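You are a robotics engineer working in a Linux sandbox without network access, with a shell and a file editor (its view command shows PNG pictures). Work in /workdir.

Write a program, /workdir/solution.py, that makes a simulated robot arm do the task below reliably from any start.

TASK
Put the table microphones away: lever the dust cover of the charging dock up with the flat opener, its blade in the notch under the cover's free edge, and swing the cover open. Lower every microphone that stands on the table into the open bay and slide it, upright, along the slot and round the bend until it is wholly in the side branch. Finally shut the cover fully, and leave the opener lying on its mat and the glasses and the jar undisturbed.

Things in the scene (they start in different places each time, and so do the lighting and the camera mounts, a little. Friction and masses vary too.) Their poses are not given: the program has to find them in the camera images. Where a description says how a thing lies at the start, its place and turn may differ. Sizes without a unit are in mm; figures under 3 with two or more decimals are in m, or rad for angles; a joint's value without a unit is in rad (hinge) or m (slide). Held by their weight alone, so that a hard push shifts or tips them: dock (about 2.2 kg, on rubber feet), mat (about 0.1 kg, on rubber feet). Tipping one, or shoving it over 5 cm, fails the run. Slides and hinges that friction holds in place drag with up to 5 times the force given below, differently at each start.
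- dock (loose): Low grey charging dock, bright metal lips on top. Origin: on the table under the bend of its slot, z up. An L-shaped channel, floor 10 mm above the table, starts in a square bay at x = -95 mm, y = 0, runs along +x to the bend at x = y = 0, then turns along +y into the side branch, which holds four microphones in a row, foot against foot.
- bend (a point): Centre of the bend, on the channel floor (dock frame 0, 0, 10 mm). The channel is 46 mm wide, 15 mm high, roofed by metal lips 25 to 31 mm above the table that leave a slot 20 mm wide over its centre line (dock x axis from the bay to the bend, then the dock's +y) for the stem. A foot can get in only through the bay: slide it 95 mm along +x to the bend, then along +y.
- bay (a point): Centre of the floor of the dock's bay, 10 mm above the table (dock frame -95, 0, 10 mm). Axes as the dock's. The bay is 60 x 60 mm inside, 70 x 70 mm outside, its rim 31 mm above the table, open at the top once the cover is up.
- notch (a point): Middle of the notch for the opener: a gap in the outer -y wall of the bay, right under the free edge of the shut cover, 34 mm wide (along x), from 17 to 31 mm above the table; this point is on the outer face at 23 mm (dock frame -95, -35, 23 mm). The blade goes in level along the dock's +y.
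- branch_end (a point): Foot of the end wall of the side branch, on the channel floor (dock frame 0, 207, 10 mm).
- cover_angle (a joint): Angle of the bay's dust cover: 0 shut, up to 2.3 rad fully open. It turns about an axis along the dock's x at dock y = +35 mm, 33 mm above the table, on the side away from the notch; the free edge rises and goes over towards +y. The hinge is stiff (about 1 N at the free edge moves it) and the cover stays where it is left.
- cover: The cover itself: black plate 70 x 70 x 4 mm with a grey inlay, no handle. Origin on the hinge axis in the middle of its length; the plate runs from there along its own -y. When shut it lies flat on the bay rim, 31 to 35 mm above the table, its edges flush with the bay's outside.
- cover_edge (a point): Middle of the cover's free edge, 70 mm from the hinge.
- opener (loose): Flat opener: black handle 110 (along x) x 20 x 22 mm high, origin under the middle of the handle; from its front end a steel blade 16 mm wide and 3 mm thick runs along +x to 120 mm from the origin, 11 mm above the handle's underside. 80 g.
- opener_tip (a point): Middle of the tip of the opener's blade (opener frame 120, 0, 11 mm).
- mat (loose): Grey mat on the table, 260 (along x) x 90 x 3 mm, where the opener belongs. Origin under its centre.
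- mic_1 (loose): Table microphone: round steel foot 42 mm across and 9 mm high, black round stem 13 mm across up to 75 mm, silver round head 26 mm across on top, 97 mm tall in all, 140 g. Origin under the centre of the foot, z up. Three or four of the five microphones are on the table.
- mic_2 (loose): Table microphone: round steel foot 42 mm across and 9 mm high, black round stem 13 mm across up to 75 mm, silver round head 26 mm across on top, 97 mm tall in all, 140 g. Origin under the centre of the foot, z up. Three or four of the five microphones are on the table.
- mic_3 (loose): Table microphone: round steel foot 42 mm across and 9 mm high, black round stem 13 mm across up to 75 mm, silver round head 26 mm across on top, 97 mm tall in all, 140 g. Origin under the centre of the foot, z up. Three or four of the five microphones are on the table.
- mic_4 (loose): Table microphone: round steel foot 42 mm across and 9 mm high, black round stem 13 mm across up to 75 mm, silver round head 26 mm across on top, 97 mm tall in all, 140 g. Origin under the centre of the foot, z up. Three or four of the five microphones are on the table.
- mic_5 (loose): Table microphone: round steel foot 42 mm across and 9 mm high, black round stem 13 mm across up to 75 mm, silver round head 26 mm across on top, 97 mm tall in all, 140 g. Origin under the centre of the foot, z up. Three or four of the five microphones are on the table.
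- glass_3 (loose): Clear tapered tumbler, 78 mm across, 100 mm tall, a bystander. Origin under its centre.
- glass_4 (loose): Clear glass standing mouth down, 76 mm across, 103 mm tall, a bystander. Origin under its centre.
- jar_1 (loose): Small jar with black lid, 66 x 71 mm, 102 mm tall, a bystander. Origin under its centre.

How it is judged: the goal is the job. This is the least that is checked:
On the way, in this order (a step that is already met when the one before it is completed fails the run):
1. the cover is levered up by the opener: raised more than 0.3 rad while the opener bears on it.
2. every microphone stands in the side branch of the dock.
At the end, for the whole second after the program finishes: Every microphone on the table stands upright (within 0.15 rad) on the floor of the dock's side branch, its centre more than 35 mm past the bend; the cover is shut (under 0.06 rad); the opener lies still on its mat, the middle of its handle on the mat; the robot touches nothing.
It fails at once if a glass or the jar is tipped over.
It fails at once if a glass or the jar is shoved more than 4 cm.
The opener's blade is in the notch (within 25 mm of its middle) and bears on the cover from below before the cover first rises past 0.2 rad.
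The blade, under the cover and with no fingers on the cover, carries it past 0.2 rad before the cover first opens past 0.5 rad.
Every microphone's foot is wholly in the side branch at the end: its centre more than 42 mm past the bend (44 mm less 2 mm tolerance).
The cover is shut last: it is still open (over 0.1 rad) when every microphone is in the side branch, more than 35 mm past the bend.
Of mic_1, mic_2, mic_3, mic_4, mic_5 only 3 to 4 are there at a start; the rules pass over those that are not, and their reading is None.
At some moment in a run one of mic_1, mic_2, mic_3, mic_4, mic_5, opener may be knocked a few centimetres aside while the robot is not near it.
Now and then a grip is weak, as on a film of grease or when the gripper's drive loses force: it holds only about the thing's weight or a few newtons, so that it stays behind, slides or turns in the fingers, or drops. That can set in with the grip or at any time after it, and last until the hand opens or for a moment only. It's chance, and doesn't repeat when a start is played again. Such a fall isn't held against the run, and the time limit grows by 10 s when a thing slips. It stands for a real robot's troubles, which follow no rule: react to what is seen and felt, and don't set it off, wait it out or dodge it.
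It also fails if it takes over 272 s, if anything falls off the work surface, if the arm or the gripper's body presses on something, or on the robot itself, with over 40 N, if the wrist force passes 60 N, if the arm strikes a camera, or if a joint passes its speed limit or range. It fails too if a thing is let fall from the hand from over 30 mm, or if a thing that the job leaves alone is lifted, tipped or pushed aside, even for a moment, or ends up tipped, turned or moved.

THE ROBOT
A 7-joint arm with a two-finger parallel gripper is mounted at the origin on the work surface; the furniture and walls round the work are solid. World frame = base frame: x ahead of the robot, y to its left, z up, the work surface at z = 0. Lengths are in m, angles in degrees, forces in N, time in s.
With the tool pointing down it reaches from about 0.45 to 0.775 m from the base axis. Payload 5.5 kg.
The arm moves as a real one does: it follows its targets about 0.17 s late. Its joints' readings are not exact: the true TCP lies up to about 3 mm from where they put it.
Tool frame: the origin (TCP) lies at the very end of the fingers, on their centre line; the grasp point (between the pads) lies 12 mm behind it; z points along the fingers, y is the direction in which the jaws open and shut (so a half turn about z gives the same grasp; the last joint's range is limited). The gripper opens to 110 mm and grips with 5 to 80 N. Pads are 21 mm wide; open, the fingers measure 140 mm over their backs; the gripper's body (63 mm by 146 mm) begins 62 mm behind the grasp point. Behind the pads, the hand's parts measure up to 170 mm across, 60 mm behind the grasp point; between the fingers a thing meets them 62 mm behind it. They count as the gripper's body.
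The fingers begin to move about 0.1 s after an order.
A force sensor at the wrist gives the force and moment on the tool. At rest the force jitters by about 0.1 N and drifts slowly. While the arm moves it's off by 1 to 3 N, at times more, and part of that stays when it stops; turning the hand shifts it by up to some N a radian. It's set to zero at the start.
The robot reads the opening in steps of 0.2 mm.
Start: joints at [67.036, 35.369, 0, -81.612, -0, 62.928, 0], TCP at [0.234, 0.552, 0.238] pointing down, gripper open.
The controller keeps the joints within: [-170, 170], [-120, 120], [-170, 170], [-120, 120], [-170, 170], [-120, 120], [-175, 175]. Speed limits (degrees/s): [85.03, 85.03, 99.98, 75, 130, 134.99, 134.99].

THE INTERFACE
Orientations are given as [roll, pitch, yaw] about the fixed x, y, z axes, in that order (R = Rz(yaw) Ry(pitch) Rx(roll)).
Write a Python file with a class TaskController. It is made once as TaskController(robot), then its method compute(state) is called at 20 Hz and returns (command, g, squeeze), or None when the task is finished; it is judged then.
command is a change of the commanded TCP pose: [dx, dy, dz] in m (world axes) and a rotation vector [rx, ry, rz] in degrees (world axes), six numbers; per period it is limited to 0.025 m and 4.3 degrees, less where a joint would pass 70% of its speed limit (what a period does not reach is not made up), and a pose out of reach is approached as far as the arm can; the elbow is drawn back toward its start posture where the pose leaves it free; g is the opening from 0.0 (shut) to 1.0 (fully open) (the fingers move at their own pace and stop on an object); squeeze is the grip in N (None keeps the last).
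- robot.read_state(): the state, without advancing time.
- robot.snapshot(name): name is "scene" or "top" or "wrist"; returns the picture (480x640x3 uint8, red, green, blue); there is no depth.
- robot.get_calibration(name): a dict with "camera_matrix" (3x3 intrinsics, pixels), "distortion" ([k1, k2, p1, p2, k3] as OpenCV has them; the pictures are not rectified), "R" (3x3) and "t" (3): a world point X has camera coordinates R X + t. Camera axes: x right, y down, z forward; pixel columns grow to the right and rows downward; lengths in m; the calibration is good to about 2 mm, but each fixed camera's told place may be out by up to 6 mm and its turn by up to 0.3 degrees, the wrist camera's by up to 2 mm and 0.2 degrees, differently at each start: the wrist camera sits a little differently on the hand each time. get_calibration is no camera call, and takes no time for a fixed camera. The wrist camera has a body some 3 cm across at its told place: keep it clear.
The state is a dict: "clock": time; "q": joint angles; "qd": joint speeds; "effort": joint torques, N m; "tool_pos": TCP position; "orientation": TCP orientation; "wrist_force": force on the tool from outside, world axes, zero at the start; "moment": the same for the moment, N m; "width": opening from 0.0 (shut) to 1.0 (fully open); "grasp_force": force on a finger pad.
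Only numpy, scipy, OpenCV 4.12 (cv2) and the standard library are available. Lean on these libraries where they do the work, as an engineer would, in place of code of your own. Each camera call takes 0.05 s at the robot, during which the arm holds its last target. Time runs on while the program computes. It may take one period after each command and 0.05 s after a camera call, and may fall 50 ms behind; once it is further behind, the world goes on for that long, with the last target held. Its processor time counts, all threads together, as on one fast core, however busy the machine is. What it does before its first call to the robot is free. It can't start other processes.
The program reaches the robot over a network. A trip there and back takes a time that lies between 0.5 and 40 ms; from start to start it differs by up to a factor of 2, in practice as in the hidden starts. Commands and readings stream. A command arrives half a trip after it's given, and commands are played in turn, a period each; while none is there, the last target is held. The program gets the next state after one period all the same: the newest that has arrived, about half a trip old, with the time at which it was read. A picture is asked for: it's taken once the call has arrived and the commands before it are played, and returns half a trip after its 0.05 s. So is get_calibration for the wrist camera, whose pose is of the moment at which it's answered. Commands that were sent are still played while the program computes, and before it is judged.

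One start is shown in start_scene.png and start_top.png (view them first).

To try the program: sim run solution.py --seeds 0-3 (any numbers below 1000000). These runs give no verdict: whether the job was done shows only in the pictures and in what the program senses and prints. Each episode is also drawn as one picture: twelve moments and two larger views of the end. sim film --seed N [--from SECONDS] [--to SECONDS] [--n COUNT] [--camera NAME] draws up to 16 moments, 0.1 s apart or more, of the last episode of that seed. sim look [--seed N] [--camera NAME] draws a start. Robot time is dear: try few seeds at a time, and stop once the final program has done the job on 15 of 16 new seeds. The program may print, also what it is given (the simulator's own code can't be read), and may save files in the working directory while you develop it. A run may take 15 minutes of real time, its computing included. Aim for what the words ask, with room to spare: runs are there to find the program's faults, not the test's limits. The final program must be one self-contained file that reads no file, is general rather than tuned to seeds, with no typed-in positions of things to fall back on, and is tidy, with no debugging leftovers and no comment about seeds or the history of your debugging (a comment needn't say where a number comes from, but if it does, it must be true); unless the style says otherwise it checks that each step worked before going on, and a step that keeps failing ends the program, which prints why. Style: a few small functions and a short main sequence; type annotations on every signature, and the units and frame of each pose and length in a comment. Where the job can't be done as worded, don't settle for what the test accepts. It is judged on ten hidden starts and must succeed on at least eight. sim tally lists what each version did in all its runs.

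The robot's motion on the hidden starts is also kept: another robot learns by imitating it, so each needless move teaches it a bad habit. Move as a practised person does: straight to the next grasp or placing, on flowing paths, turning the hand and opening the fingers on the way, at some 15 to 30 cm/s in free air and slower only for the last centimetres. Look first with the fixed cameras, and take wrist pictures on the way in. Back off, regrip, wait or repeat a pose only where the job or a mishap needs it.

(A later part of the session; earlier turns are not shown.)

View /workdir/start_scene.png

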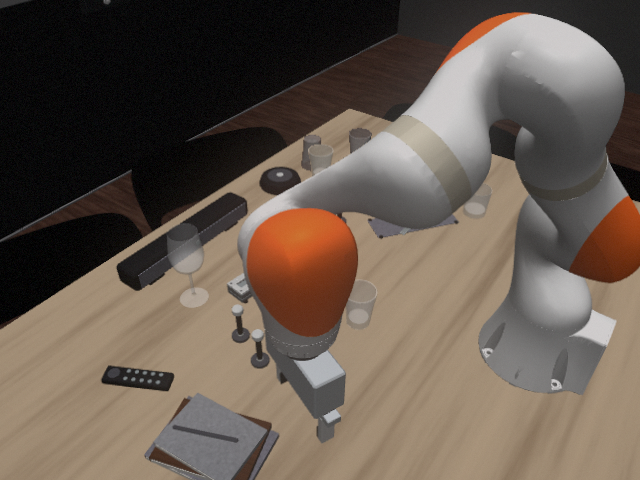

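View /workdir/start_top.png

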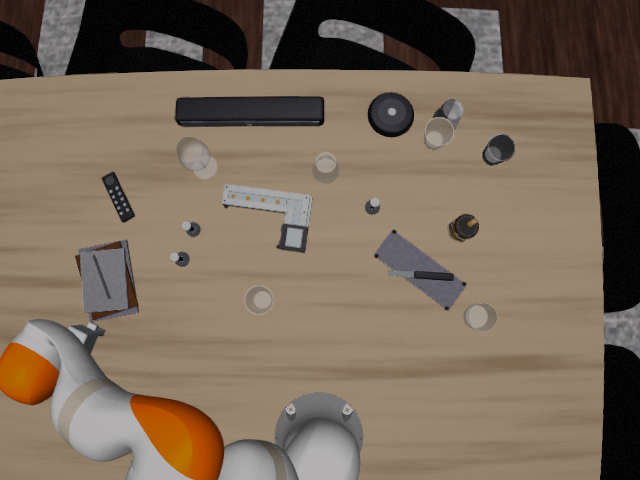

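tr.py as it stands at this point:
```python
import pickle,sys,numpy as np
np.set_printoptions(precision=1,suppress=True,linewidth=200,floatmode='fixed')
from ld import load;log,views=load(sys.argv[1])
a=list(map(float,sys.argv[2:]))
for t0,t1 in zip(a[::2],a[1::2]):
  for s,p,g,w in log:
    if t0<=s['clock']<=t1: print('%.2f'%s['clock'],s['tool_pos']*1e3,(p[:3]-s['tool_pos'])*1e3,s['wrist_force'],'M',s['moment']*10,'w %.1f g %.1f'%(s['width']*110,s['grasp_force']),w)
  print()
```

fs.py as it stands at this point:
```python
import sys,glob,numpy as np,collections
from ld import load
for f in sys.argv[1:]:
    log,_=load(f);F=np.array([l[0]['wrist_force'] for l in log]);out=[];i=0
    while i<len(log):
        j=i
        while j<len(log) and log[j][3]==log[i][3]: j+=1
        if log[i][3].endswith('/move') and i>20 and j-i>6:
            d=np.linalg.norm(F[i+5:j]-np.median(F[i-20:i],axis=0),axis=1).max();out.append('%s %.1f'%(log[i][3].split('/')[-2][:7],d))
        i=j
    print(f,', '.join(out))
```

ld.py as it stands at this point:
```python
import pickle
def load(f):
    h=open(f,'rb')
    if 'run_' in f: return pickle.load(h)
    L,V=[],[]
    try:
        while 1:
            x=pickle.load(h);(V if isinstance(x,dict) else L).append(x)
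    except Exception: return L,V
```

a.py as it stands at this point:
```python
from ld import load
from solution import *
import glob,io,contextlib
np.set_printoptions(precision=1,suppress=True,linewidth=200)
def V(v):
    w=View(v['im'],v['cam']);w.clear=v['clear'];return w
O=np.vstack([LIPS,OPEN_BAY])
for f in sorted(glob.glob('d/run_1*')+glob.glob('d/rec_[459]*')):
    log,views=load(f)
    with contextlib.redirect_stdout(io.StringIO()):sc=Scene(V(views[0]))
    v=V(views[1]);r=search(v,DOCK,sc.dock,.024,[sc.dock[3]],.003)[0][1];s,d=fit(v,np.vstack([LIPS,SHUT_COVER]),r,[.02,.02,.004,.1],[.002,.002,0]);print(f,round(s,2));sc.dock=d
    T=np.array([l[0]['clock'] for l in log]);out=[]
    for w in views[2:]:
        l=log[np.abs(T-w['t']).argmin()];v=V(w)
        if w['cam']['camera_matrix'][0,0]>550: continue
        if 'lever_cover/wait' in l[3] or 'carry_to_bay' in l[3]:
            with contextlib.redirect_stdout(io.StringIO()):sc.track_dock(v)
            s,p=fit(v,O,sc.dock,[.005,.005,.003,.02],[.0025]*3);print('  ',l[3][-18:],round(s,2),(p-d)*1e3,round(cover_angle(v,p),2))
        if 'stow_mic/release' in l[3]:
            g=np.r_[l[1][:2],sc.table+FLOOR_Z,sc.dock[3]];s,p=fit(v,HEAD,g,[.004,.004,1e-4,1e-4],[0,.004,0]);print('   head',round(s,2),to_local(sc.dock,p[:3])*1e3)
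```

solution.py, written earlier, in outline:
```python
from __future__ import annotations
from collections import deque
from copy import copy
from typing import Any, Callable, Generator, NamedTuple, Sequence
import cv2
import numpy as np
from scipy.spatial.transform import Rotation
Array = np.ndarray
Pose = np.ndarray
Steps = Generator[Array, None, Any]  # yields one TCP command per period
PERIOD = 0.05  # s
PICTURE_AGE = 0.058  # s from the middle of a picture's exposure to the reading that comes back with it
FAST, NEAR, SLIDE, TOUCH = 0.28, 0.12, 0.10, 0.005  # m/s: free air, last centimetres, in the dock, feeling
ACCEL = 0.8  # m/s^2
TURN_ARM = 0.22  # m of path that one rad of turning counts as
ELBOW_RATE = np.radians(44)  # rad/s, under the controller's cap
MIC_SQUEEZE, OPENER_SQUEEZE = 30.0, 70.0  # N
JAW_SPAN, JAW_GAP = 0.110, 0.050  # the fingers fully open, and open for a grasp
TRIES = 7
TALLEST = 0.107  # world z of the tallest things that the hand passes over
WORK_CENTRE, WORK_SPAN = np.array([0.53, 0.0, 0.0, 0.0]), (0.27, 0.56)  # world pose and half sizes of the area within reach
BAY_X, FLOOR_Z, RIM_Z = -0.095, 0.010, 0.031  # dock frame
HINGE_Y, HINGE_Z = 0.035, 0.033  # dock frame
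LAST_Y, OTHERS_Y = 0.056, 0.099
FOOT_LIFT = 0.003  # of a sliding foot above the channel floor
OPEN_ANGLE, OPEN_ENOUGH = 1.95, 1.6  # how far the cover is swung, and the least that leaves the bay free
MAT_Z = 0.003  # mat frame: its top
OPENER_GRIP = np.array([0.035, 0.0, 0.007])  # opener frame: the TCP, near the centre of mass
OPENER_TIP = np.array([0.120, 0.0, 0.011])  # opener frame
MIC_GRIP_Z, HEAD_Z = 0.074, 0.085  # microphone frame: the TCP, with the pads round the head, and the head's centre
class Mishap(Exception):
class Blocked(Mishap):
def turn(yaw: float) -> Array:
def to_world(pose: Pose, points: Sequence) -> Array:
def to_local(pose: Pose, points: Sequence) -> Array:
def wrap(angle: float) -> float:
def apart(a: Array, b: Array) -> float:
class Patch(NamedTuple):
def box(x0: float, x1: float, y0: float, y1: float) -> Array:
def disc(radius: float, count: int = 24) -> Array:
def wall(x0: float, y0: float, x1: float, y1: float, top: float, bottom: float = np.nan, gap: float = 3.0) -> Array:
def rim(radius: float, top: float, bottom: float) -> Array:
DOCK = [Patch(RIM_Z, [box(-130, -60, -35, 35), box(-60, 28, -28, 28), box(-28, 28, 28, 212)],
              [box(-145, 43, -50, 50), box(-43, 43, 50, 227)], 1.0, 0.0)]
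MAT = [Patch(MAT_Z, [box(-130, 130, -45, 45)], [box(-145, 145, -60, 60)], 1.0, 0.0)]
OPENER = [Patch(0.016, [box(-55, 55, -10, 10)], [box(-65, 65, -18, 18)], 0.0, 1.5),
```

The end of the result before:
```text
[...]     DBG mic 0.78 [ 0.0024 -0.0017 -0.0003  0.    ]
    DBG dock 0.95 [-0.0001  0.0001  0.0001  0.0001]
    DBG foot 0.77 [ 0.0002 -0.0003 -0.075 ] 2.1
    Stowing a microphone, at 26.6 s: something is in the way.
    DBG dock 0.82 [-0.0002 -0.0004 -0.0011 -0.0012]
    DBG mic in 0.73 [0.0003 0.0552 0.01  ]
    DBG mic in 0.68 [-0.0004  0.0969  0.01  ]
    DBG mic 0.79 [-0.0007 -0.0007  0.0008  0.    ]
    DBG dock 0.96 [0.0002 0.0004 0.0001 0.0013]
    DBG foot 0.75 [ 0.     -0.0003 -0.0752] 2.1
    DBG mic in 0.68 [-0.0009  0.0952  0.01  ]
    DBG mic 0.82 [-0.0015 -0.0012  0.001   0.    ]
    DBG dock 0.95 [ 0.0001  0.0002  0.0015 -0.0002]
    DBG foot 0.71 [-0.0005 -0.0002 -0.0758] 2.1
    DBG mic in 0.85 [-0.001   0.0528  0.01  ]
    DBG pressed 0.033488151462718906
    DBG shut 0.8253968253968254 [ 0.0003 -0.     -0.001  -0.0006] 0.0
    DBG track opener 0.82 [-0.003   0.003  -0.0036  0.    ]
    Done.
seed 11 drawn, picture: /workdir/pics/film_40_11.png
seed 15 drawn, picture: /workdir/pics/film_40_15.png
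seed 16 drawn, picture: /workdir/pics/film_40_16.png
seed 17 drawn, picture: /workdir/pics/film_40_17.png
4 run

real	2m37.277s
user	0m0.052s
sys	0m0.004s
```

```bash
cd /workdir; python3 tr.py d/rec_722323004583.pkl 20.2 21.7 | cut -c1-120; python3 tr.py d/rec_723191430058.pkl 25.7 26.7| cut -c1-120; python3 fs.py d/rec_72[23]*; cat > a.py <<'E'
from ld import load
from solution import *
np.set_printoptions(precision=4,suppress=True,linewidth=200)
def V(v):
    w=View(v['im'],v['cam']);w.clear=v['clear'];return w
I=[]
for f,p in (('723191430058',[0.4706,-0.3296,-0.0006,-4.3725]),('723313844967',[0.4567,-0.3811,0.0075,-4.1544])):
    log,views=load(f'd/rec_{f}.pkl');v=V(views[2]);O=np.vstack([BLADE,HANDLE])
    im=cv2.resize(views[2]['im'][...,::-1],None,fx=2,fy=2)
    for u in v.project(to_world(np.array(p),O[:,:3]))[0]:cv2.circle(im,(u*2+.5).round().astype(int),1,(0,0,255),-1)
    I+=[im[:,450:950],cv2.resize(views[3]['im'][...,::-1],None,fx=2,fy=2)[:,500:900]]
cv2.imwrite('m.png',np.hstack(I))
E
python3 a.py
```

View /workdir/m.png

```text
20.22 [541.8  78.6  86.3] [10.0 -2.8  1.3] [-0.6  0.6  0.0] M [0.2 0.9 0.1] w 25.3 g 5.6 attempt/stow_mic/slide_mic/move
20.27 [543.8  78.0  86.9] [11.6 -3.3  0.7] [-0.4  0.3  0.2] M [0.2 0.9 0.0] w 25.3 g 5.6 attempt/stow_mic/slide_mic/move
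20.32 [546.4  77.3  87.3] [13.3 -3.5  0.4] [-0.1 -0.4 -0.3] M [0.2 0.7 0.1] w 25.3 g 5.6 attempt/stow_mic/slide_mic/move
20.37 [549.4  76.5  87.5] [15.2 -3.6  0.2] [ 0.0 -0.4 -0.2] M [0.1 0.5 0.1] w 25.3 g 5.6 attempt/stow_mic/slide_mic/move
20.42 [552.8  75.6  87.6] [16.6 -3.7  0.1] [ 0.0 -0.5  0.2] M [ 0.2  1.0 -0.0] w 25.3 g 5.6 attempt/stow_mic/slide_mic/m
20.47 [556.7  74.6  87.6] [17.7 -3.7  0.1] [-0.4  0.2 -0.4] M [0.1 0.6 0.0] w 25.3 g 5.6 attempt/stow_mic/slide_mic/move
20.52 [561.0  73.7  87.6] [18.3 -3.7  0.0] [-0.4  0.1 -0.2] M [0.0 0.4 0.0] w 25.3 g 5.6 attempt/stow_mic/slide_mic/move
20.57 [565.6  72.8  87.7] [18.6 -3.7  0.0] [ 0.5 -0.1 -0.4] M [0.0 0.5 0.0] w 25.3 g 5.6 attempt/stow_mic/slide_mic/move
20.62 [570.3  71.8  87.7] [18.8 -3.7  0.0] [-0.1 -0.9 -0.4] M [ 0.0  0.5 -0.0] w 25.3 g 5.6 attempt/stow_mic/slide_mic/m
20.67 [575.1  70.9  87.7] [18.8 -3.7  0.0] [-0.1 -0.2  0.2] M [-0.0  0.5  0.0] w 25.3 g 5.6 attempt/stow_mic/slide_mic/m
20.72 [580.0  70.0  87.7] [18.9 -3.7  0.0] [-0.7 -0.1 -0.4] M [0.2 0.7 0.0] w 25.3 g 5.6 attempt/stow_mic/slide_mic/move
20.77 [584.9  69.0  87.7] [18.9 -3.7 -0.0] [-0.3  0.1  0.3] M [0.1 0.8 0.1] w 25.3 g 5.6 attempt/stow_mic/slide_mic/move
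20.82 [589.8  68.1  87.7] [18.9 -3.7 -0.0] [-0.3 -0.3  0.5] M [ 0.2  0.7 -0.1] w 25.3 g 5.6 attempt/stow_mic/slide_mic/m
20.87 [594.7  67.2  87.7] [18.9 -3.7 -0.0] [-0.5 -0.5  0.5] M [ 0.1  0.8 -0.0] w 25.3 g 5.6 attempt/stow_mic/slide_mic/m
20.92 [599.6  66.2  87.7] [18.9 -3.7 -0.0] [-0.5  0.2  0.5] M [0.1 0.8 0.0] w 25.3 g 5.6 attempt/stow_mic/slide_mic/move
20.97 [604.5  65.3  87.7] [18.9 -3.7 -0.0] [-0.3  0.2  1.1] M [0.1 0.6 0.1] w 25.3 g 5.6 attempt/stow_mic/slide_mic/move
21.02 [609.4  64.4  87.7] [19.0 -3.1 -0.0] [-0.3 -0.3  0.8] M [0.0 0.6 0.0] w 25.3 g 5.6 attempt/stow_mic/slide_mic/move
21.07 [614.3  63.4  87.7] [18.5 -0.4 -0.0] [-0.5 -0.4  0.6] M [0.0 0.6 0.0] w 25.3 g 5.6 attempt/stow_mic/slide_mic/move
21.12 [619.2  62.6  87.7] [16.2  4.5 -0.0] [ 0.5 -0.3  0.5] M [-0.1  0.6  0.1] w 25.3 g 5.6 attempt/stow_mic/slide_mic/m
21.17 [624.0  62.3  87.7] [12.5  9.7 -0.0] [ 0.9 -2.1  1.1] M [-0.8  0.3 -0.0] w 25.3 g 5.6 attempt/stow_mic/slide_mic/m
21.22 [628.3  63.2  87.7] [ 9.1 13.6  0.0] [ 1.3 -2.0  0.8] M [-1.2 -0.1  0.1] w 25.3 g 5.6 attempt/stow_mic/slide_mic/m
21.27 [631.7  65.5  87.7] [ 6.6 16.2  0.0] [ 1.7 -1.8  0.7] M [-1.2 -0.3  0.1] w 25.3 g 5.6 attempt/stow_mic/slide_mic/m
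21.32 [634.1  69.1  87.7] [ 5.2 17.6  0.0] [ 1.0 -1.8  0.5] M [-1.0  0.0  0.0] w 25.3 g 5.6 attempt/stow_mic/slide_mic/m
21.37 [635.8  73.3  87.7] [ 4.4 18.3  0.0] [ 0.3 -1.2  0.7] M [-0.8  0.0  0.0] w 25.3 g 5.6 attempt/stow_mic/slide_mic/m
21.42 [637.2  77.8  87.7] [ 4.0 18.7  0.0] [ 0.9 -0.2  1.0] M [-0.7  0.1  0.1] w 25.3 g 5.6 attempt/stow_mic/slide_mic/m
21.47 [638.3  82.5  87.7] [ 3.8 18.8 -0.0] [ 0.1 -1.8  5.2] M [-3.0  2.3  0.1] w 24.6 g 30.0 attempt/stow_mic/slide_mic/
21.52 [639.4  87.3  87.8] [ 3.6 19.0 -0.2] [-0.8 -4.9  5.1] M [-8.8  3.6 -0.3] w 24.6 g 30.0 attempt/stow_mic/slide_mic/
21.57 [640.4  92.0  87.8] [ 1.1  6.4 -0.1] [-0.4 -2.5  5.1] M [-4.2  1.4 -0.0] w 24.6 g 30.0 attempt/stow_mic/slide_mic/
21.62 [641.4  96.9  87.8] [-1.5 -6.4 -0.2] [0.7 0.7 3.5] M [-1.3 -0.0 -0.0] w 24.6 g 30.0 attempt/stow_mic/slide_mic/mov
21.67 [641.8  99.7  87.8] [ -3.5 -17.2  -0.1] [1.0 3.9 2.5] M [ 1.5 -0.3  0.1] w 24.6 g 30.0 attempt/stow_mic/slide_mic/

25.73 [608.0 -42.6  90.6] [17.1  2.8  0.0] [-0.5 -0.6  0.2] M [0.0 0.4 0.0] w 24.6 g 30.0 attempt/stow_mic/slide_mic/mov
25.78 [613.0 -42.7  90.6] [13.9  7.4  0.0] [-0.8 -0.3  0.0] M [-0.6  0.3  0.1] w 24.6 g 30.0 attempt/stow_mic/slide_mic/
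25.83 [617.6 -42.1  90.6] [ 9.6 11.7  0.0] [-0.8 -1.5  0.2] M [-1.1 -0.1  0.2] w 24.6 g 30.0 attempt/stow_mic/slide_mic/
25.88 [621.4 -40.2  90.6] [ 6.1 14.7  0.0] [-0.6 -2.2  1.0] M [-1.6 -0.2  0.2] w 24.6 g 30.0 attempt/stow_mic/slide_mic/
25.93 [624.0 -37.0  90.6] [ 3.8 16.5 -0.0] [-0.1 -2.3  1.8] M [-1.7 -0.0  0.2] w 24.6 g 30.0 attempt/stow_mic/slide_mic/
25.98 [625.6 -33.0  90.6] [ 2.4 17.4 -0.0] [-0.5 -1.8  2.1] M [-1.7 -0.2  0.2] w 24.6 g 30.0 attempt/stow_mic/slide_mic/
26.03 [626.6 -28.5  90.6] [ 1.7 17.9 -0.0] [ 0.2 -1.0  2.3] M [-1.5 -0.1  0.2] w 24.6 g 30.0 attempt/stow_mic/slide_mic/
26.08 [627.2 -23.8  90.6] [ 1.3 18.1 -0.0] [-0.0 -1.2  0.8] M [-1.1 -0.1  0.1] w 24.6 g 30.0 attempt/stow_mic/slide_mic/
26.13 [627.7 -18.9  90.6] [ 1.1 18.2 -0.0] [-0.2 -1.3  1.5] M [-1.1 -0.1  0.2] w 24.6 g 30.0 attempt/stow_mic/slide_mic/
26.18 [628.1 -14.1  90.6] [ 1.0 18.3 -0.0] [-0.7 -0.6  0.5] M [-1.2 -0.3  0.1] w 24.6 g 30.0 attempt/stow_mic/slide_mic/
26.23 [628.4  -9.1  90.6] [ 1.0 18.3 -0.0] [-0.4 -0.7  1.9] M [-1.1 -0.0  0.2] w 24.6 g 30.0 attempt/stow_mic/slide_mic/
26.28 [628.7  -4.2  90.7] [ 0.9 18.4 -0.1] [ 0.5 -0.6  1.9] M [-1.8 -0.1 -0.1] w 24.6 g 30.0 attempt/stow_mic/slide_mic/
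26.33 [628.9   0.7  90.6] [ 0.9 18.3 -0.0] [-1.1 -0.5  2.7] M [-1.9  0.4  0.0] w 24.6 g 30.0 attempt/stow_mic/slide_mic/
26.38 [629.3   5.6  90.7] [ 0.9 18.4 -0.1] [-0.3 -1.2  1.5] M [-1.2 -0.2  0.2] w 24.6 g 30.0 attempt/stow_mic/slide_mic/
26.43 [629.5  10.6  90.6] [ 0.9 18.4 -0.0] [-1.4 -0.7  4.4] M [-2.6  0.2  0.0] w 24.6 g 30.0 attempt/stow_mic/slide_mic/
26.48 [629.9  15.5  90.7] [ 0.8 18.4 -0.2] [-1.4 -3.0 12.1] M [-6.5  1.1  0.2] w 24.6 g 30.0 attempt/stow_mic/slide_mic/
26.53 [630.4  20.3  91.0] [-0.1  5.9 -0.4] [-0.9 -4.2 18.9] M [-9.8  1.7  0.1] w 24.6 g 30.0 attempt/stow_mic/slide_mic/
26.58 [630.8  24.9  91.3] [-1.0 -6.5 -0.7] [-1.1 -2.4 26.4] M [-9.5  2.1  0.2] w 24.6 g 30.0 attempt/stow_mic/slide_mic/
26.63 [631.1  27.1  91.5] [ -1.6 -16.5  -0.9] [-0.6 -0.0 24.6] M [-6.7  2.2  0.2] w 24.6 g 30.0 attempt/stow_mic/slide_m
26.68 [631.0  25.2  91.5] [ -1.5 -14.6  -0.9] [-0.3 -0.4 17.6] M [-5.4  0.7  0.1] w 24.6 g 30.0 attempt/recover_mic/let_

d/rec_722323004583.pkl pick_op 3.8, lever_c 5.0, lay_ope 5.2, find_mi 4.3, pick_st 2.2, carry_t 3.2, set_dow 1.2, find_mi 2.4, pick_st 2.7, slide_m 6.7, find_mi 2.5, pick_st 2.4, slide_m 2.1, find_mi 3.8, pick_st 1.5, carry_t 4.3, slide_m 1.9, find_mi 4.1, pick_st 1.3, carry_t 6.6, find_mi 1.1, pick_st 1.7, carry_t 3.6, slide_m 1.9, shut_co 13.0, shut_co 5.8
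d/rec_722331425607.pkl pick_op 3.0, lever_c 2.9, lay_ope 3.7, find_mi 3.9, pick_st 2.3, carry_t 3.7, slide_m 2.2, find_mi 4.4, pick_st 1.2, carry_t 4.0, slide_m 2.5, find_mi 4.2, pick_st 1.4, carry_t 8.4, find_mi 1.3, pick_st 1.4, carry_t 3.9, slide_m 2.0, shut_co 15.6, shut_co 3.6
d/rec_723191430058.pkl pick_op 3.8, lever_c 5.3, lay_ope 5.4, find_mi 3.9, pick_st 2.0, carry_t 3.5, slide_m 2.4, find_mi 4.7, pick_st 2.0, carry_t 3.7, slide_m 13.4, find_mi 3.7, pick_st 1.5, slide_m 2.1, find_mi 3.9, pick_st 1.1, carry_t 3.6, slide_m 2.4, find_mi 3.8, pick_st 1.3, carry_t 3.7, slide_m 2.1, shut_co 15.4, shut_co 6.2
d/rec_723313844967.pkl pick_op 3.2, lever_c 4.3, lay_ope 4.1, find_mi 4.0, pick_st 1.3, carry_t 4.2, slide_m 2.2, find_mi 4.6, pick_st 1.7, carry_t 3.6, slide_m 1.8, find_mi 4.0, pick_st 1.7, carry_t 4.4, slide_m 2.3, shut_co 15.8, shut_co 4.1
```

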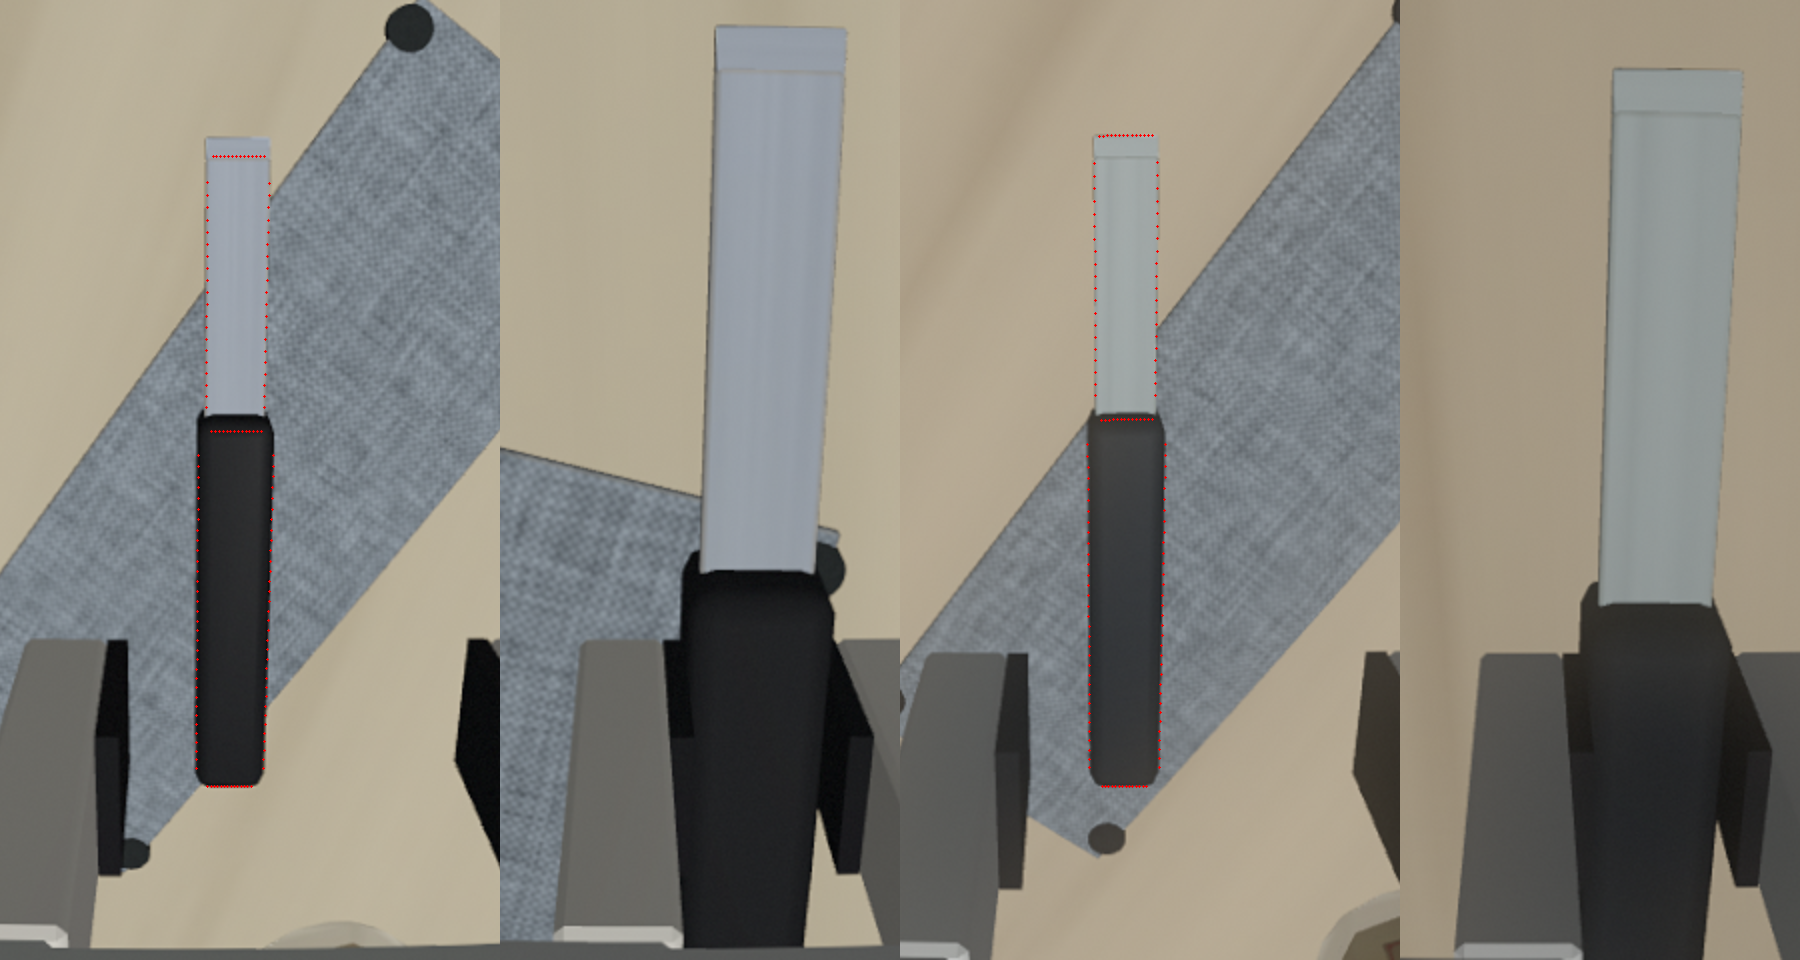

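```bash
cd /workdir; cp solution.py v_dbg.py; sed -n '/^# -* the scene/,$p' solution.py
```

```text
# ---------------------------------------------------------------- the scene

class Scene:
    """Where the things are thought to be (world poses), at first from the top camera."""

    def __init__(self, view: View) -> None:
        dock_score, self.dock = locate(view, DOCK, WORK_CENTRE, WORK_SPAN, 0.010)
        mat_score, self.mat = locate(view, MAT, WORK_CENTRE, WORK_SPAN, 0.010)
        self.opener_score, self.opener = locate(view, OPENER, self.mat, 0.13, 0.005)
        found = search(view, MIC, WORK_CENTRE, WORK_SPAN, [0.0], 0.003)[:4]
        self.mics = [pose for score, pose in found if score > 0.8]  # those still to be put away, the next one first
        self.top_error = np.zeros(4)  # add to a pose from the top camera to get the wrist camera's
        self.cover = 0.0  # its angle
        print("DBG scene", dock_score, mat_score, self.opener_score, [round(s, 2) for s, _ in found])
        if min(dock_score, mat_score) < 0.6 or self.opener_score < 0.4 or len(self.mics) < 3:
            raise Mishap("the top camera does not show the dock, the mat, the opener and three microphones")

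    @property
    def table(self) -> float:
        """World z of the table, as the arm reads it."""
        return self.dock[2]

    @property
    def along_branch(self) -> float:
        """The hand's yaw at the dock: camera towards the dock's +y, jaws across the branch."""
        return wrap(self.dock[3] + np.pi / 2)

    def in_dock(self, x: float, y: float, z: float) -> Array:
        return to_world(self.dock, [x, y, z])

    def in_channel(self, point: Array) -> bool:
        """Is this world point over the bay's floor or the slot?"""
        x, y, _ = to_local(self.dock, point[:3])
        return (-0.11 < x < 0.012 and abs(y) < 0.014) or (abs(x) < 0.012 and 0 < y < 0.2)

    def fingers_fit(self, grip: Array, yaw: float, gap: float) -> bool:
        """Can the fingers, this far open, come down to this world TCP without landing on the dock?"""
        tips = [[x, side * (gap / 2 + y), 0] for x in (-0.013, 0.013) for y in (0, 0.017) for side in (-1, 1)]
        tips = to_local(self.dock, to_world(np.r_[grip, yaw], tips))
        return not any(z < RIM_Z + 0.004 and np.all((part.min(axis=0) < [x, y]) & ([x, y] < part.max(axis=0)))
                       for x, y, z in tips for part in DOCK[0].inside)

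    def on_mat(self, point: Array, margin: float) -> bool:
        return bool(np.all(np.abs(to_local(self.mat, point[:3])[:2]) < np.array([0.130, 0.045]) - margin))

    def track_dock(self, view: View, at_rest: bool = False) -> None:
        """Measure the open dock again in a wrist picture; a mishap may have shifted it."""
        outline, doubt, spread = np.vstack([LIPS, OPEN_BAY]), [0.005, 0.005, 0.003, 0.02], [0.0025] * 3
        share, dock = fit(view, outline, self.dock, doubt, spread)
        if share < 0.8:
            starts = [self.dock + [x, y, 0, 0] for x in (-0.008, 0, 0.008) for y in (-0.016, -0.008, 0, 0.008, 0.016)]
            share, dock = max((fit(view, outline, start, doubt, spread) for start in starts), key=lambda result: result[0])
        print("DBG dock", round(share, 2), dock - self.dock)
        if share > 0.7:  # while the hand rises or sinks, the height shows mainly the error in the picture's time
            self.dock = np.r_[dock[:2], dock[2] if at_rest and share > 0.9 else self.table, dock[3]]

    def track_mics(self, view: View) -> None:
        """Follow microphones that have been knocked aside, where the top camera can see them."""
        for i, mic in enumerate(self.mics):
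            others = self.mics[:i] + self.mics[i + 1:]
            found = [pose + self.top_error for score, pose in search(view, MIC, mic, 0.1, [0.0], 0.003) if score > 0.8]
            found = [pose for pose in found if all(apart(pose, other) > 0.02 for other in others)]
            if found and not self.in_channel(mic):
                self.mics[i] = min(found, key=lambda pose: apart(pose, mic))

    def track_opener(self, view: View, span: float = 0.11) -> bool:
        """Follow the opener with the top camera. False if it cannot be seen."""
        score, pose = search(view, OPENER, self.opener - self.top_error, 0.009, [self.opener[3]], 0.003)[0]
        if score < 0.8 * self.opener_score:
            score, pose = locate(view, OPENER, self.opener, span, 0.005, spin=70)
        print("DBG track opener", round(score / self.opener_score, 2), pose + self.top_error - self.opener)
        if score > 0.65 * self.opener_score:
            self.opener = pose + self.top_error
        return score > 0.65 * self.opener_score


def survey_dock(hand: Hand, scene: Scene) -> Steps:
    """Measure the dock while flying over it towards the opener, and with it the top camera's error."""
    hand.gap = JAW_GAP
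    over = scene.in_dock(BAY_X + 0.025, 0.0, 0.19)
    before = over + 0.02 * (hand.pose[:3] - over) / max(np.linalg.norm(hand.pose[:3] - over), 0.02)
    yield from hand.move([Stop(before, scene.along_branch), Stop(over, scene.along_branch, NEAR)], NEAR)  # slower, against blur
    view = hand.look()
    _, rough = search(view, DOCK, scene.dock, 0.024, [scene.dock[3]], 0.003)[0]
    share, dock = fit(view, np.vstack([LIPS, SHUT_COVER]), rough, [0.02, 0.02, 0.004, 0.1], [0.002, 0.002, 0])
    print("DBG dock", share, dock, dock - scene.dock)
    if share < 0.6:
        yield from hand.wait(0.3)
        raise Mishap("the wrist camera does not show the dock")
    scene.top_error = (dock - scene.dock) * [1, 1, 1, 0]
    scene.dock, scene.mat, scene.opener = dock, scene.mat + scene.top_error, scene.opener + scene.top_error
    scene.mics = [mic + scene.top_error for mic in scene.mics]


def rise(hand: Hand, z: float) -> Stop:
    """The first corner of a way that leaves straight upwards, to world height z at least."""
    return Stop(above(hand.pose, max(z, hand.pose[2])), hand.pose[3], rounding=0.035 * (z > hand.pose[2]))


def step_aside(hand: Hand, point: Array) -> Steps:
    """Swing the arm out of the top camera's view of a world point, and return that view."""
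    bearing = np.arctan2(point[1], point[0])
    bearing -= np.copysign(0.7, bearing)
    yield from hand.move([rise(hand, 0.2), Stop(turn(bearing) @ [0.55, 0.0, 0.2], hand.pose[3])])
    yield from hand.wait(0.2)
    return hand.look_from_top()


# ---------------------------------------------------------------- the opener and the cover

def sight_opener(view: View, scene: Scene) -> Pose | None:
    """The opener's pose in a wrist picture, near where it is thought to be or else farther off."""
    z = scene.table + MAT_Z
    for rough in (lambda: search(view, OPENER, scene.opener, 0.024, [scene.opener[3]], 0.002, z)[0],
                  lambda: locate(view, OPENER, scene.opener, 0.09, 0.004, z, spin=70)):
        score, pose = rough()
        share, pose = fit(view, np.vstack([BLADE, HANDLE]), pose, [0.02, 0.02, 0.004, 0.1], [0.003, 0, 0])
        print("DBG opener", round(score, 2), round(share, 2), pose, pose - scene.opener)
        if score > 0.4 and share > 0.55:
            return pose
    return None


def pick_opener(hand: Hand, scene: Scene) -> Steps:
    """Take the opener by the front of its handle, the blade on the camera's side."""
    hand.gap = JAW_GAP
    grip, yaw = to_world(scene.opener, OPENER_GRIP), wrap(scene.opener[3])
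    leave = [rise(hand, 0.15)] if hand.pose[2] < 0.14 else []
    yield from hand.move([*leave, Stop(above(grip, 0.16), yaw, rounding=0.04), Stop(above(grip, 0.115), yaw)], 0.18)
    opener = sight_opener(hand.look(), scene)
    if opener is None:
        scene.track_opener((yield from step_aside(hand, scene.opener)), 0.15)
        raise Mishap("the opener is not where it was")
    lying = scene.table + MAT_Z * scene.on_mat(opener, -0.008)
    scene.opener = np.r_[opener[:2], opener[2] if opener[2] > lying + 0.008 else lying, opener[3]]
    yaw = wrap(opener[3])
    grips = [to_world(scene.opener, OPENER_GRIP - [back, 0, 0]) for back in (0.0, 0.035, 0.07)]
    grip = next((grip for grip in grips if scene.fingers_fit(grip, yaw, hand.gap)), None)
    if grip is None:
        raise Mishap("the opener lies too close to the dock for the fingers")
    yield from hand.move([Stop(grip + [0, 0, 0.045], yaw, 0.2, 0.02), Stop(grip, yaw, NEAR)])
    yield from hand.grip(0.020, OPENER_SQUEEZE)


def carrying_height(hand: Hand, scene: Scene, goal: Array, yaw: float, low: float) -> float:
    """World z for the TCP on the opener's way to goal: low, unless a microphone stands near that way."""
    ends = [[-0.09, 0, 0], [0.10, 0, 0]]
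    swept = np.vstack([to_world(hand.pose, ends), to_world(np.r_[goal, yaw], ends)])[:, :2].astype(np.float32)
    near = any(cv2.pointPolygonTest(cv2.convexHull(swept), tuple(mic[:2]), True) > -0.045 for mic in scene.mics)
    return TALLEST + 0.03 if near else low


def check_blade(hand: Hand) -> None:
    """The opener must still sit in the fingers as it was gripped."""
    share, pose = fit(hand.own_view(hand.look()), BLADE, np.r_[-OPENER_GRIP, 0.0], [0.005, 0.005, 0.01, 0.02], [0.002, 0.002, 0])
    shift = pose[:3] + OPENER_GRIP
    print("DBG blade", round(share, 2), shift)
    if share < 0.4 or abs(shift[0]) > 0.005 or abs(shift[2]) > 0.005:
        raise Mishap("the opener has shifted in the fingers")


def lever_cover(hand: Hand, scene: Scene) -> Steps:
    """Put the blade into the notch, lever the cover up, and swing it open on an arc about the hinge."""
    yaw = scene.along_branch
    # With a microphone under the gripper's body, the handle is raised a little so that the body clears its head.
    crowded = any(np.all(np.abs(to_local(scene.dock, mic[:3])[:2] - [BAY_X, -0.135]) < [0.10, 0.08]) for mic in scene.mics)
    pitch = 0.1 * crowded
    reach = Rotation.from_euler("ZY", [yaw, pitch]).apply(OPENER_TIP - OPENER_GRIP)

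    def tip_at(y: float, z: float, speed: float, rounding: float = 0.005, pitch: float = pitch) -> Stop:
        return Stop(scene.in_dock(BAY_X, y, z) - reach, yaw, speed, rounding, pitch)

    def arc(first: float, last: float, speed: float) -> list[Stop]:
        return [tip_at(HINGE_Y - 0.054 * np.cos(a), HINGE_Z + 0.054 * np.sin(a), speed) for a in np.linspace(first, last, 8)]

    ready = tip_at(-0.064, 0.024, 0.15, 0.012)
    high = carrying_height(hand, scene, ready.at, yaw, 0.055)
    yield from hand.move([rise(hand, high), Stop(above(ready.at, high), yaw, rounding=0.03, pitch=pitch),
                          ready._replace(at=ready.at + [0, 0, 0.012])], NEAR)
    check_blade(hand)
    yield from hand.move([ready, tip_at(-0.019, 0.024, 0.06, 0.003), *arc(-0.05, 0.65, 0.06)], 0.06, limit=14)
    scene.cover = cover_angle(hand.look(), scene.dock)
    print("DBG cover", scene.cover)
    if scene.cover < 0.3:
        raise Mishap("the cover did not rise")
    yield from hand.move(arc(0.8, OPEN_ANGLE, SLIDE), limit=14)
    yield from hand.wait(0.1)
    view = hand.look()
    if cover_angle(view, scene.dock) > 1.0:
        scene.track_dock(view, at_rest=True)
    scene.cover = cover_angle(view, scene.dock)
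    print("DBG cover", scene.cover)
    if scene.cover < OPEN_ENOUGH:
        raise Mishap("the cover did not swing open")


def lay_opener(hand: Hand, scene: Scene, leave: Sequence[Stop] = ()) -> Steps:
    """Lay the opener along the middle of its mat, with a grip light enough to let it settle flat."""
    yaw = hand.pose[3] + wrap(2 * (scene.mat[3] - hand.pose[3])) / 2
    opener = np.r_[scene.mat[:2], scene.table + MAT_Z, yaw]
    grip = to_world(opener, OPENER_GRIP)
    high = carrying_height(hand, scene, grip, yaw, 0.07)
    if high > hand.pose[2] + 0.01 and not leave:
        leave = [rise(hand, high)]
    yield from hand.move([*leave, Stop(above(grip, high), yaw, rounding=0.035), Stop(grip + [0, 0, 0.025], yaw)], NEAR)
    hand.squeeze, scene.opener = 10.0, opener
    yield from hand.move([Stop(grip + [0, 0, 0.001], yaw, 0.07)], limit=30)
    yield from hand.release()


def recover_opener(hand: Hand, scene: Scene) -> Steps:
    """After a mishap: draw the opener out and lay it down for a fresh grip, or note where it fell."""
    try:
        if hand.held:
            back = to_world(hand.pose, [-0.07, 0.0, 0.008])
            high = carrying_height(hand, scene, scene.mat[:3], hand.pose[3], 0.08)
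            yield from lay_opener(hand, scene, [Stop(back, hand.pose[3], 0.08, 0.01), Stop(above(back, max(high, back[2])), hand.pose[3], rounding=0.02)])
            return
    except Mishap as mishap:
        print(f"Laying the opener down: {mishap}.")
    if hand.gap == 0.0:
        yield from hand.release()
        scene.opener = np.r_[to_world(hand.parted, -OPENER_GRIP)[:2], scene.table + MAT_Z, hand.parted[3]]


def open_cover(hand: Hand, scene: Scene) -> Steps:
    """Fetch the opener, open the cover with it unless it is open, and put the opener back."""
    yield from pick_opener(hand, scene)
    if scene.cover < OPEN_ENOUGH:
        yield from lever_cover(hand, scene)
    yield from lay_opener(hand, scene)


def shut_cover(hand: Hand, scene: Scene) -> Steps:
    """Sweep the cover over with the shut fingers, feel it land on the rim, and look that it lies flat."""
    yaw, x = scene.along_branch, BAY_X + 0.012  # dock x of the fingers: the side away from whatever stands by the bay

    def tip_at(angle: float) -> Array:
        return scene.in_dock(x, HINGE_Y + 0.0105 - 0.06 * np.cos(angle), HINGE_Z + 0.002 + 0.06 * np.sin(angle))

    first = scene.cover + 0.35
    yield from hand.move([Stop(above(hand.pose, max(hand.pose[2], TALLEST + 0.018)), yaw)], 0.18)
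    hand.gap = 0.0
    yield from hand.move([rise(hand, TALLEST + 0.035), Stop(above(tip_at(first), TALLEST + 0.025), yaw, rounding=0.02),
                          Stop(tip_at(first), yaw, 0.15)], 0.08)
    sweep = [Stop(tip_at(angle), yaw, NEAR if angle > 0.25 else 0.04, 0.005) for angle in np.linspace(first, 0.055, 14)[1:]]
    try:
        yield from hand.move(sweep, TOUCH, limit=18)
        yield from hand.move([Stop(above(hand.pose, scene.table + RIM_Z - 0.001), yaw, TOUCH)], limit=9)
    except Blocked:
        pass
    print("DBG pressed", hand.pose[2] - scene.table)
    yield from hand.move([Stop(above(hand.pose, TALLEST + 0.013), yaw)], limit=40)
    yield from hand.wait(0.2)
    view = hand.look()
    share, cover = fit(view, SHUT_COVER, scene.dock, [0.001, 0.001, 0.005, 0.005])
    print("DBG shut", share, cover - scene.dock, cover_angle(view, scene.dock))
    if share < 0.6 or cover[2] > scene.table + 0.0018:
        scene.cover = cover_angle(view, scene.dock)
        raise Mishap("the cover is not flat")


# ---------------------------------------------------------------- the microphones

def fit_in_channel(view: View, scene: Scene, rough: Array) -> Pose | None:
    """A microphone standing in the channel near a world point, by its head: the lips hide its foot."""
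    guess = np.r_[rough[:2], scene.table + FLOOR_Z, scene.dock[3]]
    share, mic = fit(view, HEAD, guess, [0.004, 0.004, 1e-4, 1e-4], [0, 0.004, 0])
    print("DBG mic in", round(share, 2), to_local(scene.dock, mic[:3]))
    return mic if share > 0.4 else None


def sight_mic(view: View, scene: Scene, guess: Pose, span: float) -> Pose | None:
    """The next microphone, standing, in a wrist picture: the hindmost in the channel, or else the nearest to guess."""
    entered = scene.in_channel(guess)
    z = scene.table + FLOOR_Z * entered
    found = [pose for model in (STEM, MIC) for score, pose in search(view, model, guess, span, [0.0], 0.002, z)[:4] if score > 0.4]

    def progress(pose: Pose) -> float:
        return to_local(scene.dock, pose[:3])[1]

    for rough in sorted((pose for pose in found if scene.in_channel(pose) and (entered or progress(pose) < 0.03)), key=progress):
        if (mic := fit_in_channel(view, scene, rough)) is not None:
            return mic
    for rough in sorted((pose for pose in found if not scene.in_channel(pose)), key=lambda pose: apart(pose, guess)):
        share, mic = fit(view, np.vstack([FOOT, HEAD]), rough, [0.01, 0.01, 0.005, 1e-4])
        if share > .3: print("DBG mic", round(share, 2), mic - guess)
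        if share > 0.5:
            ground = scene.table + MAT_Z * scene.on_mat(mic, -0.01)
            return np.r_[mic[:2], mic[2] if mic[2] > ground + 0.008 else ground, 0.0]
    return None


def sight_fallen(view: View, scene: Scene, guess: Pose, span: float) -> Pose | None:
    """A fallen microphone: a point on the line of sight to its head's centre, and the yaw towards its foot."""
    score, rough = locate(view, FALLEN, guess, span, 0.004, scene.table + 0.01)
    share, pose = fit(view, HEAD, rough + [0, 0, 0.013 - HEAD_Z, 0], [0.01, 0.01, 0.008, 1e-4], [0.005, 0, 0])
    print("DBG fallen", round(score, 2), round(share, 2), pose + [0, 0, HEAD_Z, 0])
    return pose + [0, 0, HEAD_Z, 0] if score > 0.7 and share > 0.4 else None


def gripping_yaw(scene: Scene, mic: Pose) -> float:
    """The hand's yaw at the dock, unless the fingers need another to stay clear of a neighbour."""
    def room(yaw: float) -> float:
        fingers = to_world(np.r_[mic[:3], yaw], [[0, -0.033, 0], [0, 0.033, 0]])
        return min([0.035] + [apart(finger, other) for finger in fingers for other in scene.mics[1:]])

    return max(scene.along_branch + np.radians([0, 40, -40, -80]), key=room)


def measure_fallen(hand: Hand, scene: Scene, head: Pose, yaw: float) -> Steps:
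    """A fallen microphone may be propped up: cross two lines of sight to get the true pose of its head."""
    normal, moment = np.zeros((3, 3)), np.zeros(3)
    for side in (0.06, 0.0):
        yield from hand.move([Stop(above(head, 0.135) + turn(yaw) @ [0, side, 0], yaw)])
        yield from hand.wait(0.2)
        view = hand.look()
        head = sight_fallen(view, scene, head, 0.04)
        if head is None:
            raise Mishap("the fallen microphone has rolled on")
        ray = (head[:3] - view.eye) / np.linalg.norm(head[:3] - view.eye)
        across = np.eye(3) - np.outer(ray, ray)
        normal, moment = normal + across, moment + across @ view.eye
    z = np.clip(np.linalg.solve(normal, moment)[2], scene.table + 0.013, scene.table + 0.06)
    print("DBG triangulated", np.linalg.solve(normal, moment))
    return np.r_[view.eye + ray * (z - view.eye[2]) / ray[2], head[3]]


def shift_fallen(hand: Hand, scene: Scene, head: Pose, yaw: float) -> Steps:
    """Take a fallen microphone whose head is out of reach by its stem, and lay it in the open, before the notch."""
    levels = (head[2] - 0.004, scene.table + RIM_Z + 0.005)
    grips = [above(to_world(head, [along, 0, 0]), z) for z in levels for along in (0.05, 0.035, 0.06)]
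    grip = next((grip for grip in grips if scene.fingers_fit(grip, yaw, 0.028)), grips[3])
    hand.gap = 0.028
    yield from reach_down(hand, grip, yaw)
    yield from hand.grip(0.013, 20)
    spot, yaw = scene.in_dock(BAY_X - 0.02, -0.115, 0.028), scene.along_branch
    yield from hand.move([rise(hand, 0.15), Stop(above(spot, 0.15), yaw, rounding=0.03), Stop(spot + [0, 0, 0.03], yaw), Stop(spot, yaw, 0.05)])
    yield from let_go(hand, scene)
    yield from hand.move([rise(hand, 0.2)])


def reach_down(hand: Hand, grip: Array, yaw: float) -> Steps:
    """Come down warily to a fallen microphone (grip: the TCP, world)."""
    yield from hand.move([Stop(above(grip, 0.115), yaw, NEAR, 0.01), Stop(grip + [0, 0, 0.03], yaw, NEAR), Stop(grip, yaw, 0.05)], limit=8)


def pick_fallen(hand: Hand, scene: Scene, head: Pose) -> Steps:
    """Pinch a fallen microphone's round head so lightly that it swings foot down as it is lifted."""
    handy = np.arctan2(head[1], head[0]) + np.radians(60)  # the middle of the yaws that suit the last joint
    yaw = handy + wrap(2 * (head[3] - handy)) / 2
    head = yield from measure_fallen(hand, scene, head, yaw)
    grip = head[:3] - [0, 0, 0.009]
    if not scene.fingers_fit(grip, yaw, 0.038):
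        yield from shift_fallen(hand, scene, head, yaw)
        raise Mishap("it had fallen against the dock, and has been laid in the open")
    hand.gap = 0.038
    yield from reach_down(hand, grip, yaw)
    yield from hand.grip(0.025, 5)
    yield from hand.move([Stop(above(grip, 0.15), yaw, 0.15)], 0.15)


def search_from_top(hand: Hand, scene: Scene) -> Steps:
    """Look for the next microphone, standing or fallen, on the whole table."""
    view = yield from step_aside(hand, scene.mics[0])
    standing = [pose for score, pose in search(view, MIC, WORK_CENTRE, WORK_SPAN, [0.0], 0.003) if score > 0.8]
    strays = [pose for pose in standing if not scene.in_channel(pose) and all(apart(pose, mic) > 0.03 for mic in scene.mics[1:])]
    pose = strays[0] if strays else locate(view, FALLEN, scene.mics[0], 0.25, 0.005)[1]
    scene.mics[0] = np.r_[pose[:2], 0.0, 0.0] + scene.top_error


def find_mic(hand: Hand, scene: Scene) -> Steps:
    """Fly to the next microphone and measure it on the way down, or else look round. Returns its pose, and if it stands."""
    hand.gap = JAW_GAP
    guess, mic = scene.mics[0], None
    yaw = gripping_yaw(scene, guess)
    if guess[2] < 0.05:  # it has not been dropped from a height
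        if apart(hand.pose, guess) > 0.04:
            yield from hand.move([rise(hand, 0.15), Stop(above(guess, 0.165), yaw, rounding=0.04), Stop(above(guess, 0.128), yaw)], NEAR)
        else:
            yield from hand.move([Stop(above(hand.pose, 0.13), hand.pose[3])])
        view = hand.look()
        if scene.in_channel(guess):
            scene.track_dock(view)
        mic = sight_mic(view, scene, guess, 0.046)
    if mic is None:
        hand.speed = 0.0
        yield from hand.move([Stop(above(guess, 0.21), yaw)])
        yield from hand.wait(0.5)
        view = hand.look()
        fallen = sight_fallen(view, scene, guess, 0.12)
        if fallen is not None:
            return fallen, False
        mic = sight_mic(view, scene, guess, 0.12)
    if mic is None:
        yield from search_from_top(hand, scene)
        raise Mishap("it was not where it was expected")
    return mic, True


def pick_standing(hand: Hand, scene: Scene, mic: Pose) -> Steps:
    """Take a standing microphone by its head."""
    yaw, grip = gripping_yaw(scene, mic), mic[:3] + [0, 0, MIC_GRIP_Z]
    over = max(0.028, min(hand.pose[2] - grip[2], 0.02 + 1.5 * apart(hand.pose, mic)))
    yield from hand.move([Stop(grip + [0, 0, over], yaw, 0.18, 0.012), Stop(grip, yaw, NEAR)])
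    yield from hand.grip(0.025, MIC_SQUEEZE)


def carry_to_bay(hand: Hand, scene: Scene) -> Steps:
    """Bring the microphone over the bay, and measure dock and foot in one picture. Returns the foot in the hand frame."""
    yaw, bay, high = scene.along_branch, scene.in_dock(BAY_X, 0, 0), TALLEST + 0.012 + MIC_GRIP_Z
    yield from hand.move([rise(hand, high), Stop(above(bay, high), yaw, rounding=0.04),
                          Stop(above(bay, 0.054 + MIC_GRIP_Z), yaw, 0.16)], 0.09)
    view = hand.look()
    scene.track_dock(view)
    scene.cover = cover_angle(view, scene.dock)
    share, foot = fit(hand.own_view(view), FOOT, np.array([0, 0, -MIC_GRIP_Z, 0]), [0.005, 0.005, 0.004, 1e-4], [0.007, 0, 0])
    print("DBG foot", round(share, 2), foot[:3], scene.cover)
    if share < 0.4:
        hand.squeeze = 5.0  # lets it swing upright
        raise Mishap("its foot does not hang under the hand")
    return foot[:3]


def let_go(hand: Hand, scene: Scene) -> Steps:
    """Open the hand, and expect the next microphone where they parted, or a little behind that in the branch."""
    yield from hand.release()
    x, y, z = to_local(scene.dock, hand.parted[:3])
    lag = 0.012 if scene.in_channel(hand.parted) and y > 0.015 else 0.0
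    scene.mics[0] = np.r_[scene.in_dock(x, y - lag, z - MIC_GRIP_Z), 0.0]


def set_down_in_bay(hand: Hand, scene: Scene, foot: Array) -> Steps:
    """Lower a microphone that hangs askew or low (foot: hand frame) gently into the bay."""
    yaw, hand.squeeze = scene.along_branch, 10.0
    offset = turn(yaw) @ [0.6 * foot[0], foot[1], min(foot[2], -MIC_GRIP_Z)]
    yield from hand.move([Stop(scene.in_dock(BAY_X, 0, RIM_Z + 0.015) - offset, yaw, NEAR, 0.005),
                          Stop(scene.in_dock(BAY_X, 0, FLOOR_Z + 0.003) - offset, yaw, 0.04)], limit=8)
    yield from let_go(hand, scene)


def slide_mic(hand: Hand, scene: Scene, foot: Array, goal_y: float) -> Steps:
    """Lower the foot (given in the hand frame) to just over the floor, and slide it round the bend to dock y = goal_y."""
    yaw, hand.squeeze = scene.along_branch, MIC_SQUEEZE
    offset = turn(yaw) @ foot
    x, y, z = to_local(scene.dock, hand.pose[:3] + offset)

    def foot_at(x: float, y: float, speed: float, rounding: float, lift: float = FOOT_LIFT) -> Stop:
        return Stop(scene.in_dock(x, y, FLOOR_Z + lift) - offset, yaw, speed, rounding)

    if z > RIM_Z:
        stops = [foot_at(BAY_X, 0, SLIDE, 0.01, 0.028), foot_at(BAY_X, 0, 0.08, 0.003, 0.010), foot_at(BAY_X + 0.002, 0, 0.06, 0.004)]
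    else:
        stops = [foot_at(x, y, 0.05, 0.002)]
    if x < BAY_X + 0.012:
        stops.append(foot_at(BAY_X + 0.016, 0, 0.07, 0.005))
    if x < -0.008:
        stops.append(foot_at(0, 0, SLIDE, 0.010))
    stops += [foot_at(0, max(y, goal_y - 0.01), SLIDE, 0.005), foot_at(0, goal_y, 0.07, 0.0, 0.002)]
    yield from hand.move(stops, limit=6.5)


def stow_mic(hand: Hand, scene: Scene) -> Steps:
    """Take the next microphone, from the table or from wherever it has got to, into the side branch."""
    goal_y = OTHERS_Y if len(scene.mics) > 1 else LAST_Y

    def arrived(mic: Pose | None) -> bool:
        return mic is not None and scene.in_channel(mic) and to_local(scene.dock, mic[:3])[1] > goal_y - 0.006

    if not hand.held:
        mic, stands = yield from find_mic(hand, scene)
        if stands and arrived(mic):
            return
        scene.mics[0] = mic
        yield from (pick_standing if stands else pick_fallen)(hand, scene, mic)
    foot = np.array([0.0, 0.0, -MIC_GRIP_Z])
    if hand.pose[2] > TALLEST or not scene.in_channel(hand.pose):
        foot = yield from carry_to_bay(hand, scene)
        if abs(foot[0]) > 0.003 or foot[2] < -MIC_GRIP_Z - 0.005:
            yield from set_down_in_bay(hand, scene, foot)
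            raise Mishap("it has shifted in the fingers")
    yield from slide_mic(hand, scene, foot, goal_y)
    yield from let_go(hand, scene)
    scene.track_mics(hand.look_from_top())
    if not arrived(fit_in_channel(hand.look(), scene, scene.in_dock(0, goal_y - 0.003, 0))):
        raise Mishap("it has stayed behind in the channel")


def recover_mic(hand: Hand, scene: Scene) -> Steps:
    """After a mishap: let go, unless the microphone would fall, and expect it under the hand."""
    aloft = hand.held and hand.pose[2] > scene.table + FLOOR_Z + MIC_GRIP_Z + 0.008
    if aloft:
        yield from hand.move([rise(hand, 0.15)])
    elif hand.gap == 0.0:
        yield from let_go(hand, scene)


# ---------------------------------------------------------------- the job

def attempt(name: str, step: Callable[[Hand, Scene], Steps], hand: Hand, scene: Scene,
            recover: Callable[[Hand, Scene], Steps] | None = None) -> Steps:
    """Do a step, recovering and trying again after a mishap; a step that keeps failing ends the job."""
    for _ in range(TRIES):
        try:
            return (yield from step(hand, scene))
        except Mishap as mishap:
            print(f"{name}, at {hand.state['clock']:.1f} s: {mishap}.")
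            if recover:
                yield from recover(hand, scene)
    raise Mishap(f"{name.lower()} failed {TRIES} times")


def job(hand: Hand) -> Steps:
    """The main sequence."""
    scene = Scene(hand.look_from_top())
    yield from attempt("Measuring the dock", survey_dock, hand, scene)
    yield from attempt("Opening the cover", open_cover, hand, scene, recover_opener)
    scene.track_mics(hand.look_from_top())
    while scene.mics:
        scene.mics.sort(key=lambda mic: apart(mic, hand.pose))
        yield from attempt("Stowing a microphone", stow_mic, hand, scene, recover_mic)
        scene.mics.pop(0)
    yield from attempt("Shutting the cover", shut_cover, hand, scene)
    if not scene.track_opener(hand.look_from_top()):
        scene.track_opener((yield from step_aside(hand, scene.opener)))
    if not scene.on_mat(scene.opener, 0.012):
        yield from attempt("Putting the opener back", open_cover, hand, scene, recover_opener)
        yield from hand.move([rise(hand, 0.08)])


class TaskController:
    def __init__(self, robot: Any) -> None:
        cv2.setNumThreads(1)
        self.hand = Hand(robot)
        self.steps = job(self.hand)

    def compute(self, state: dict) -> tuple[Array, float, float] | None:
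        self.hand.record(state)
        try:
            return next(self.steps), self.hand.gap / JAW_SPAN, self.hand.squeeze
        except StopIteration:
            print("Done.")
        except Mishap as mishap:
            print(f"Stopped: {mishap}.")
        return None
```

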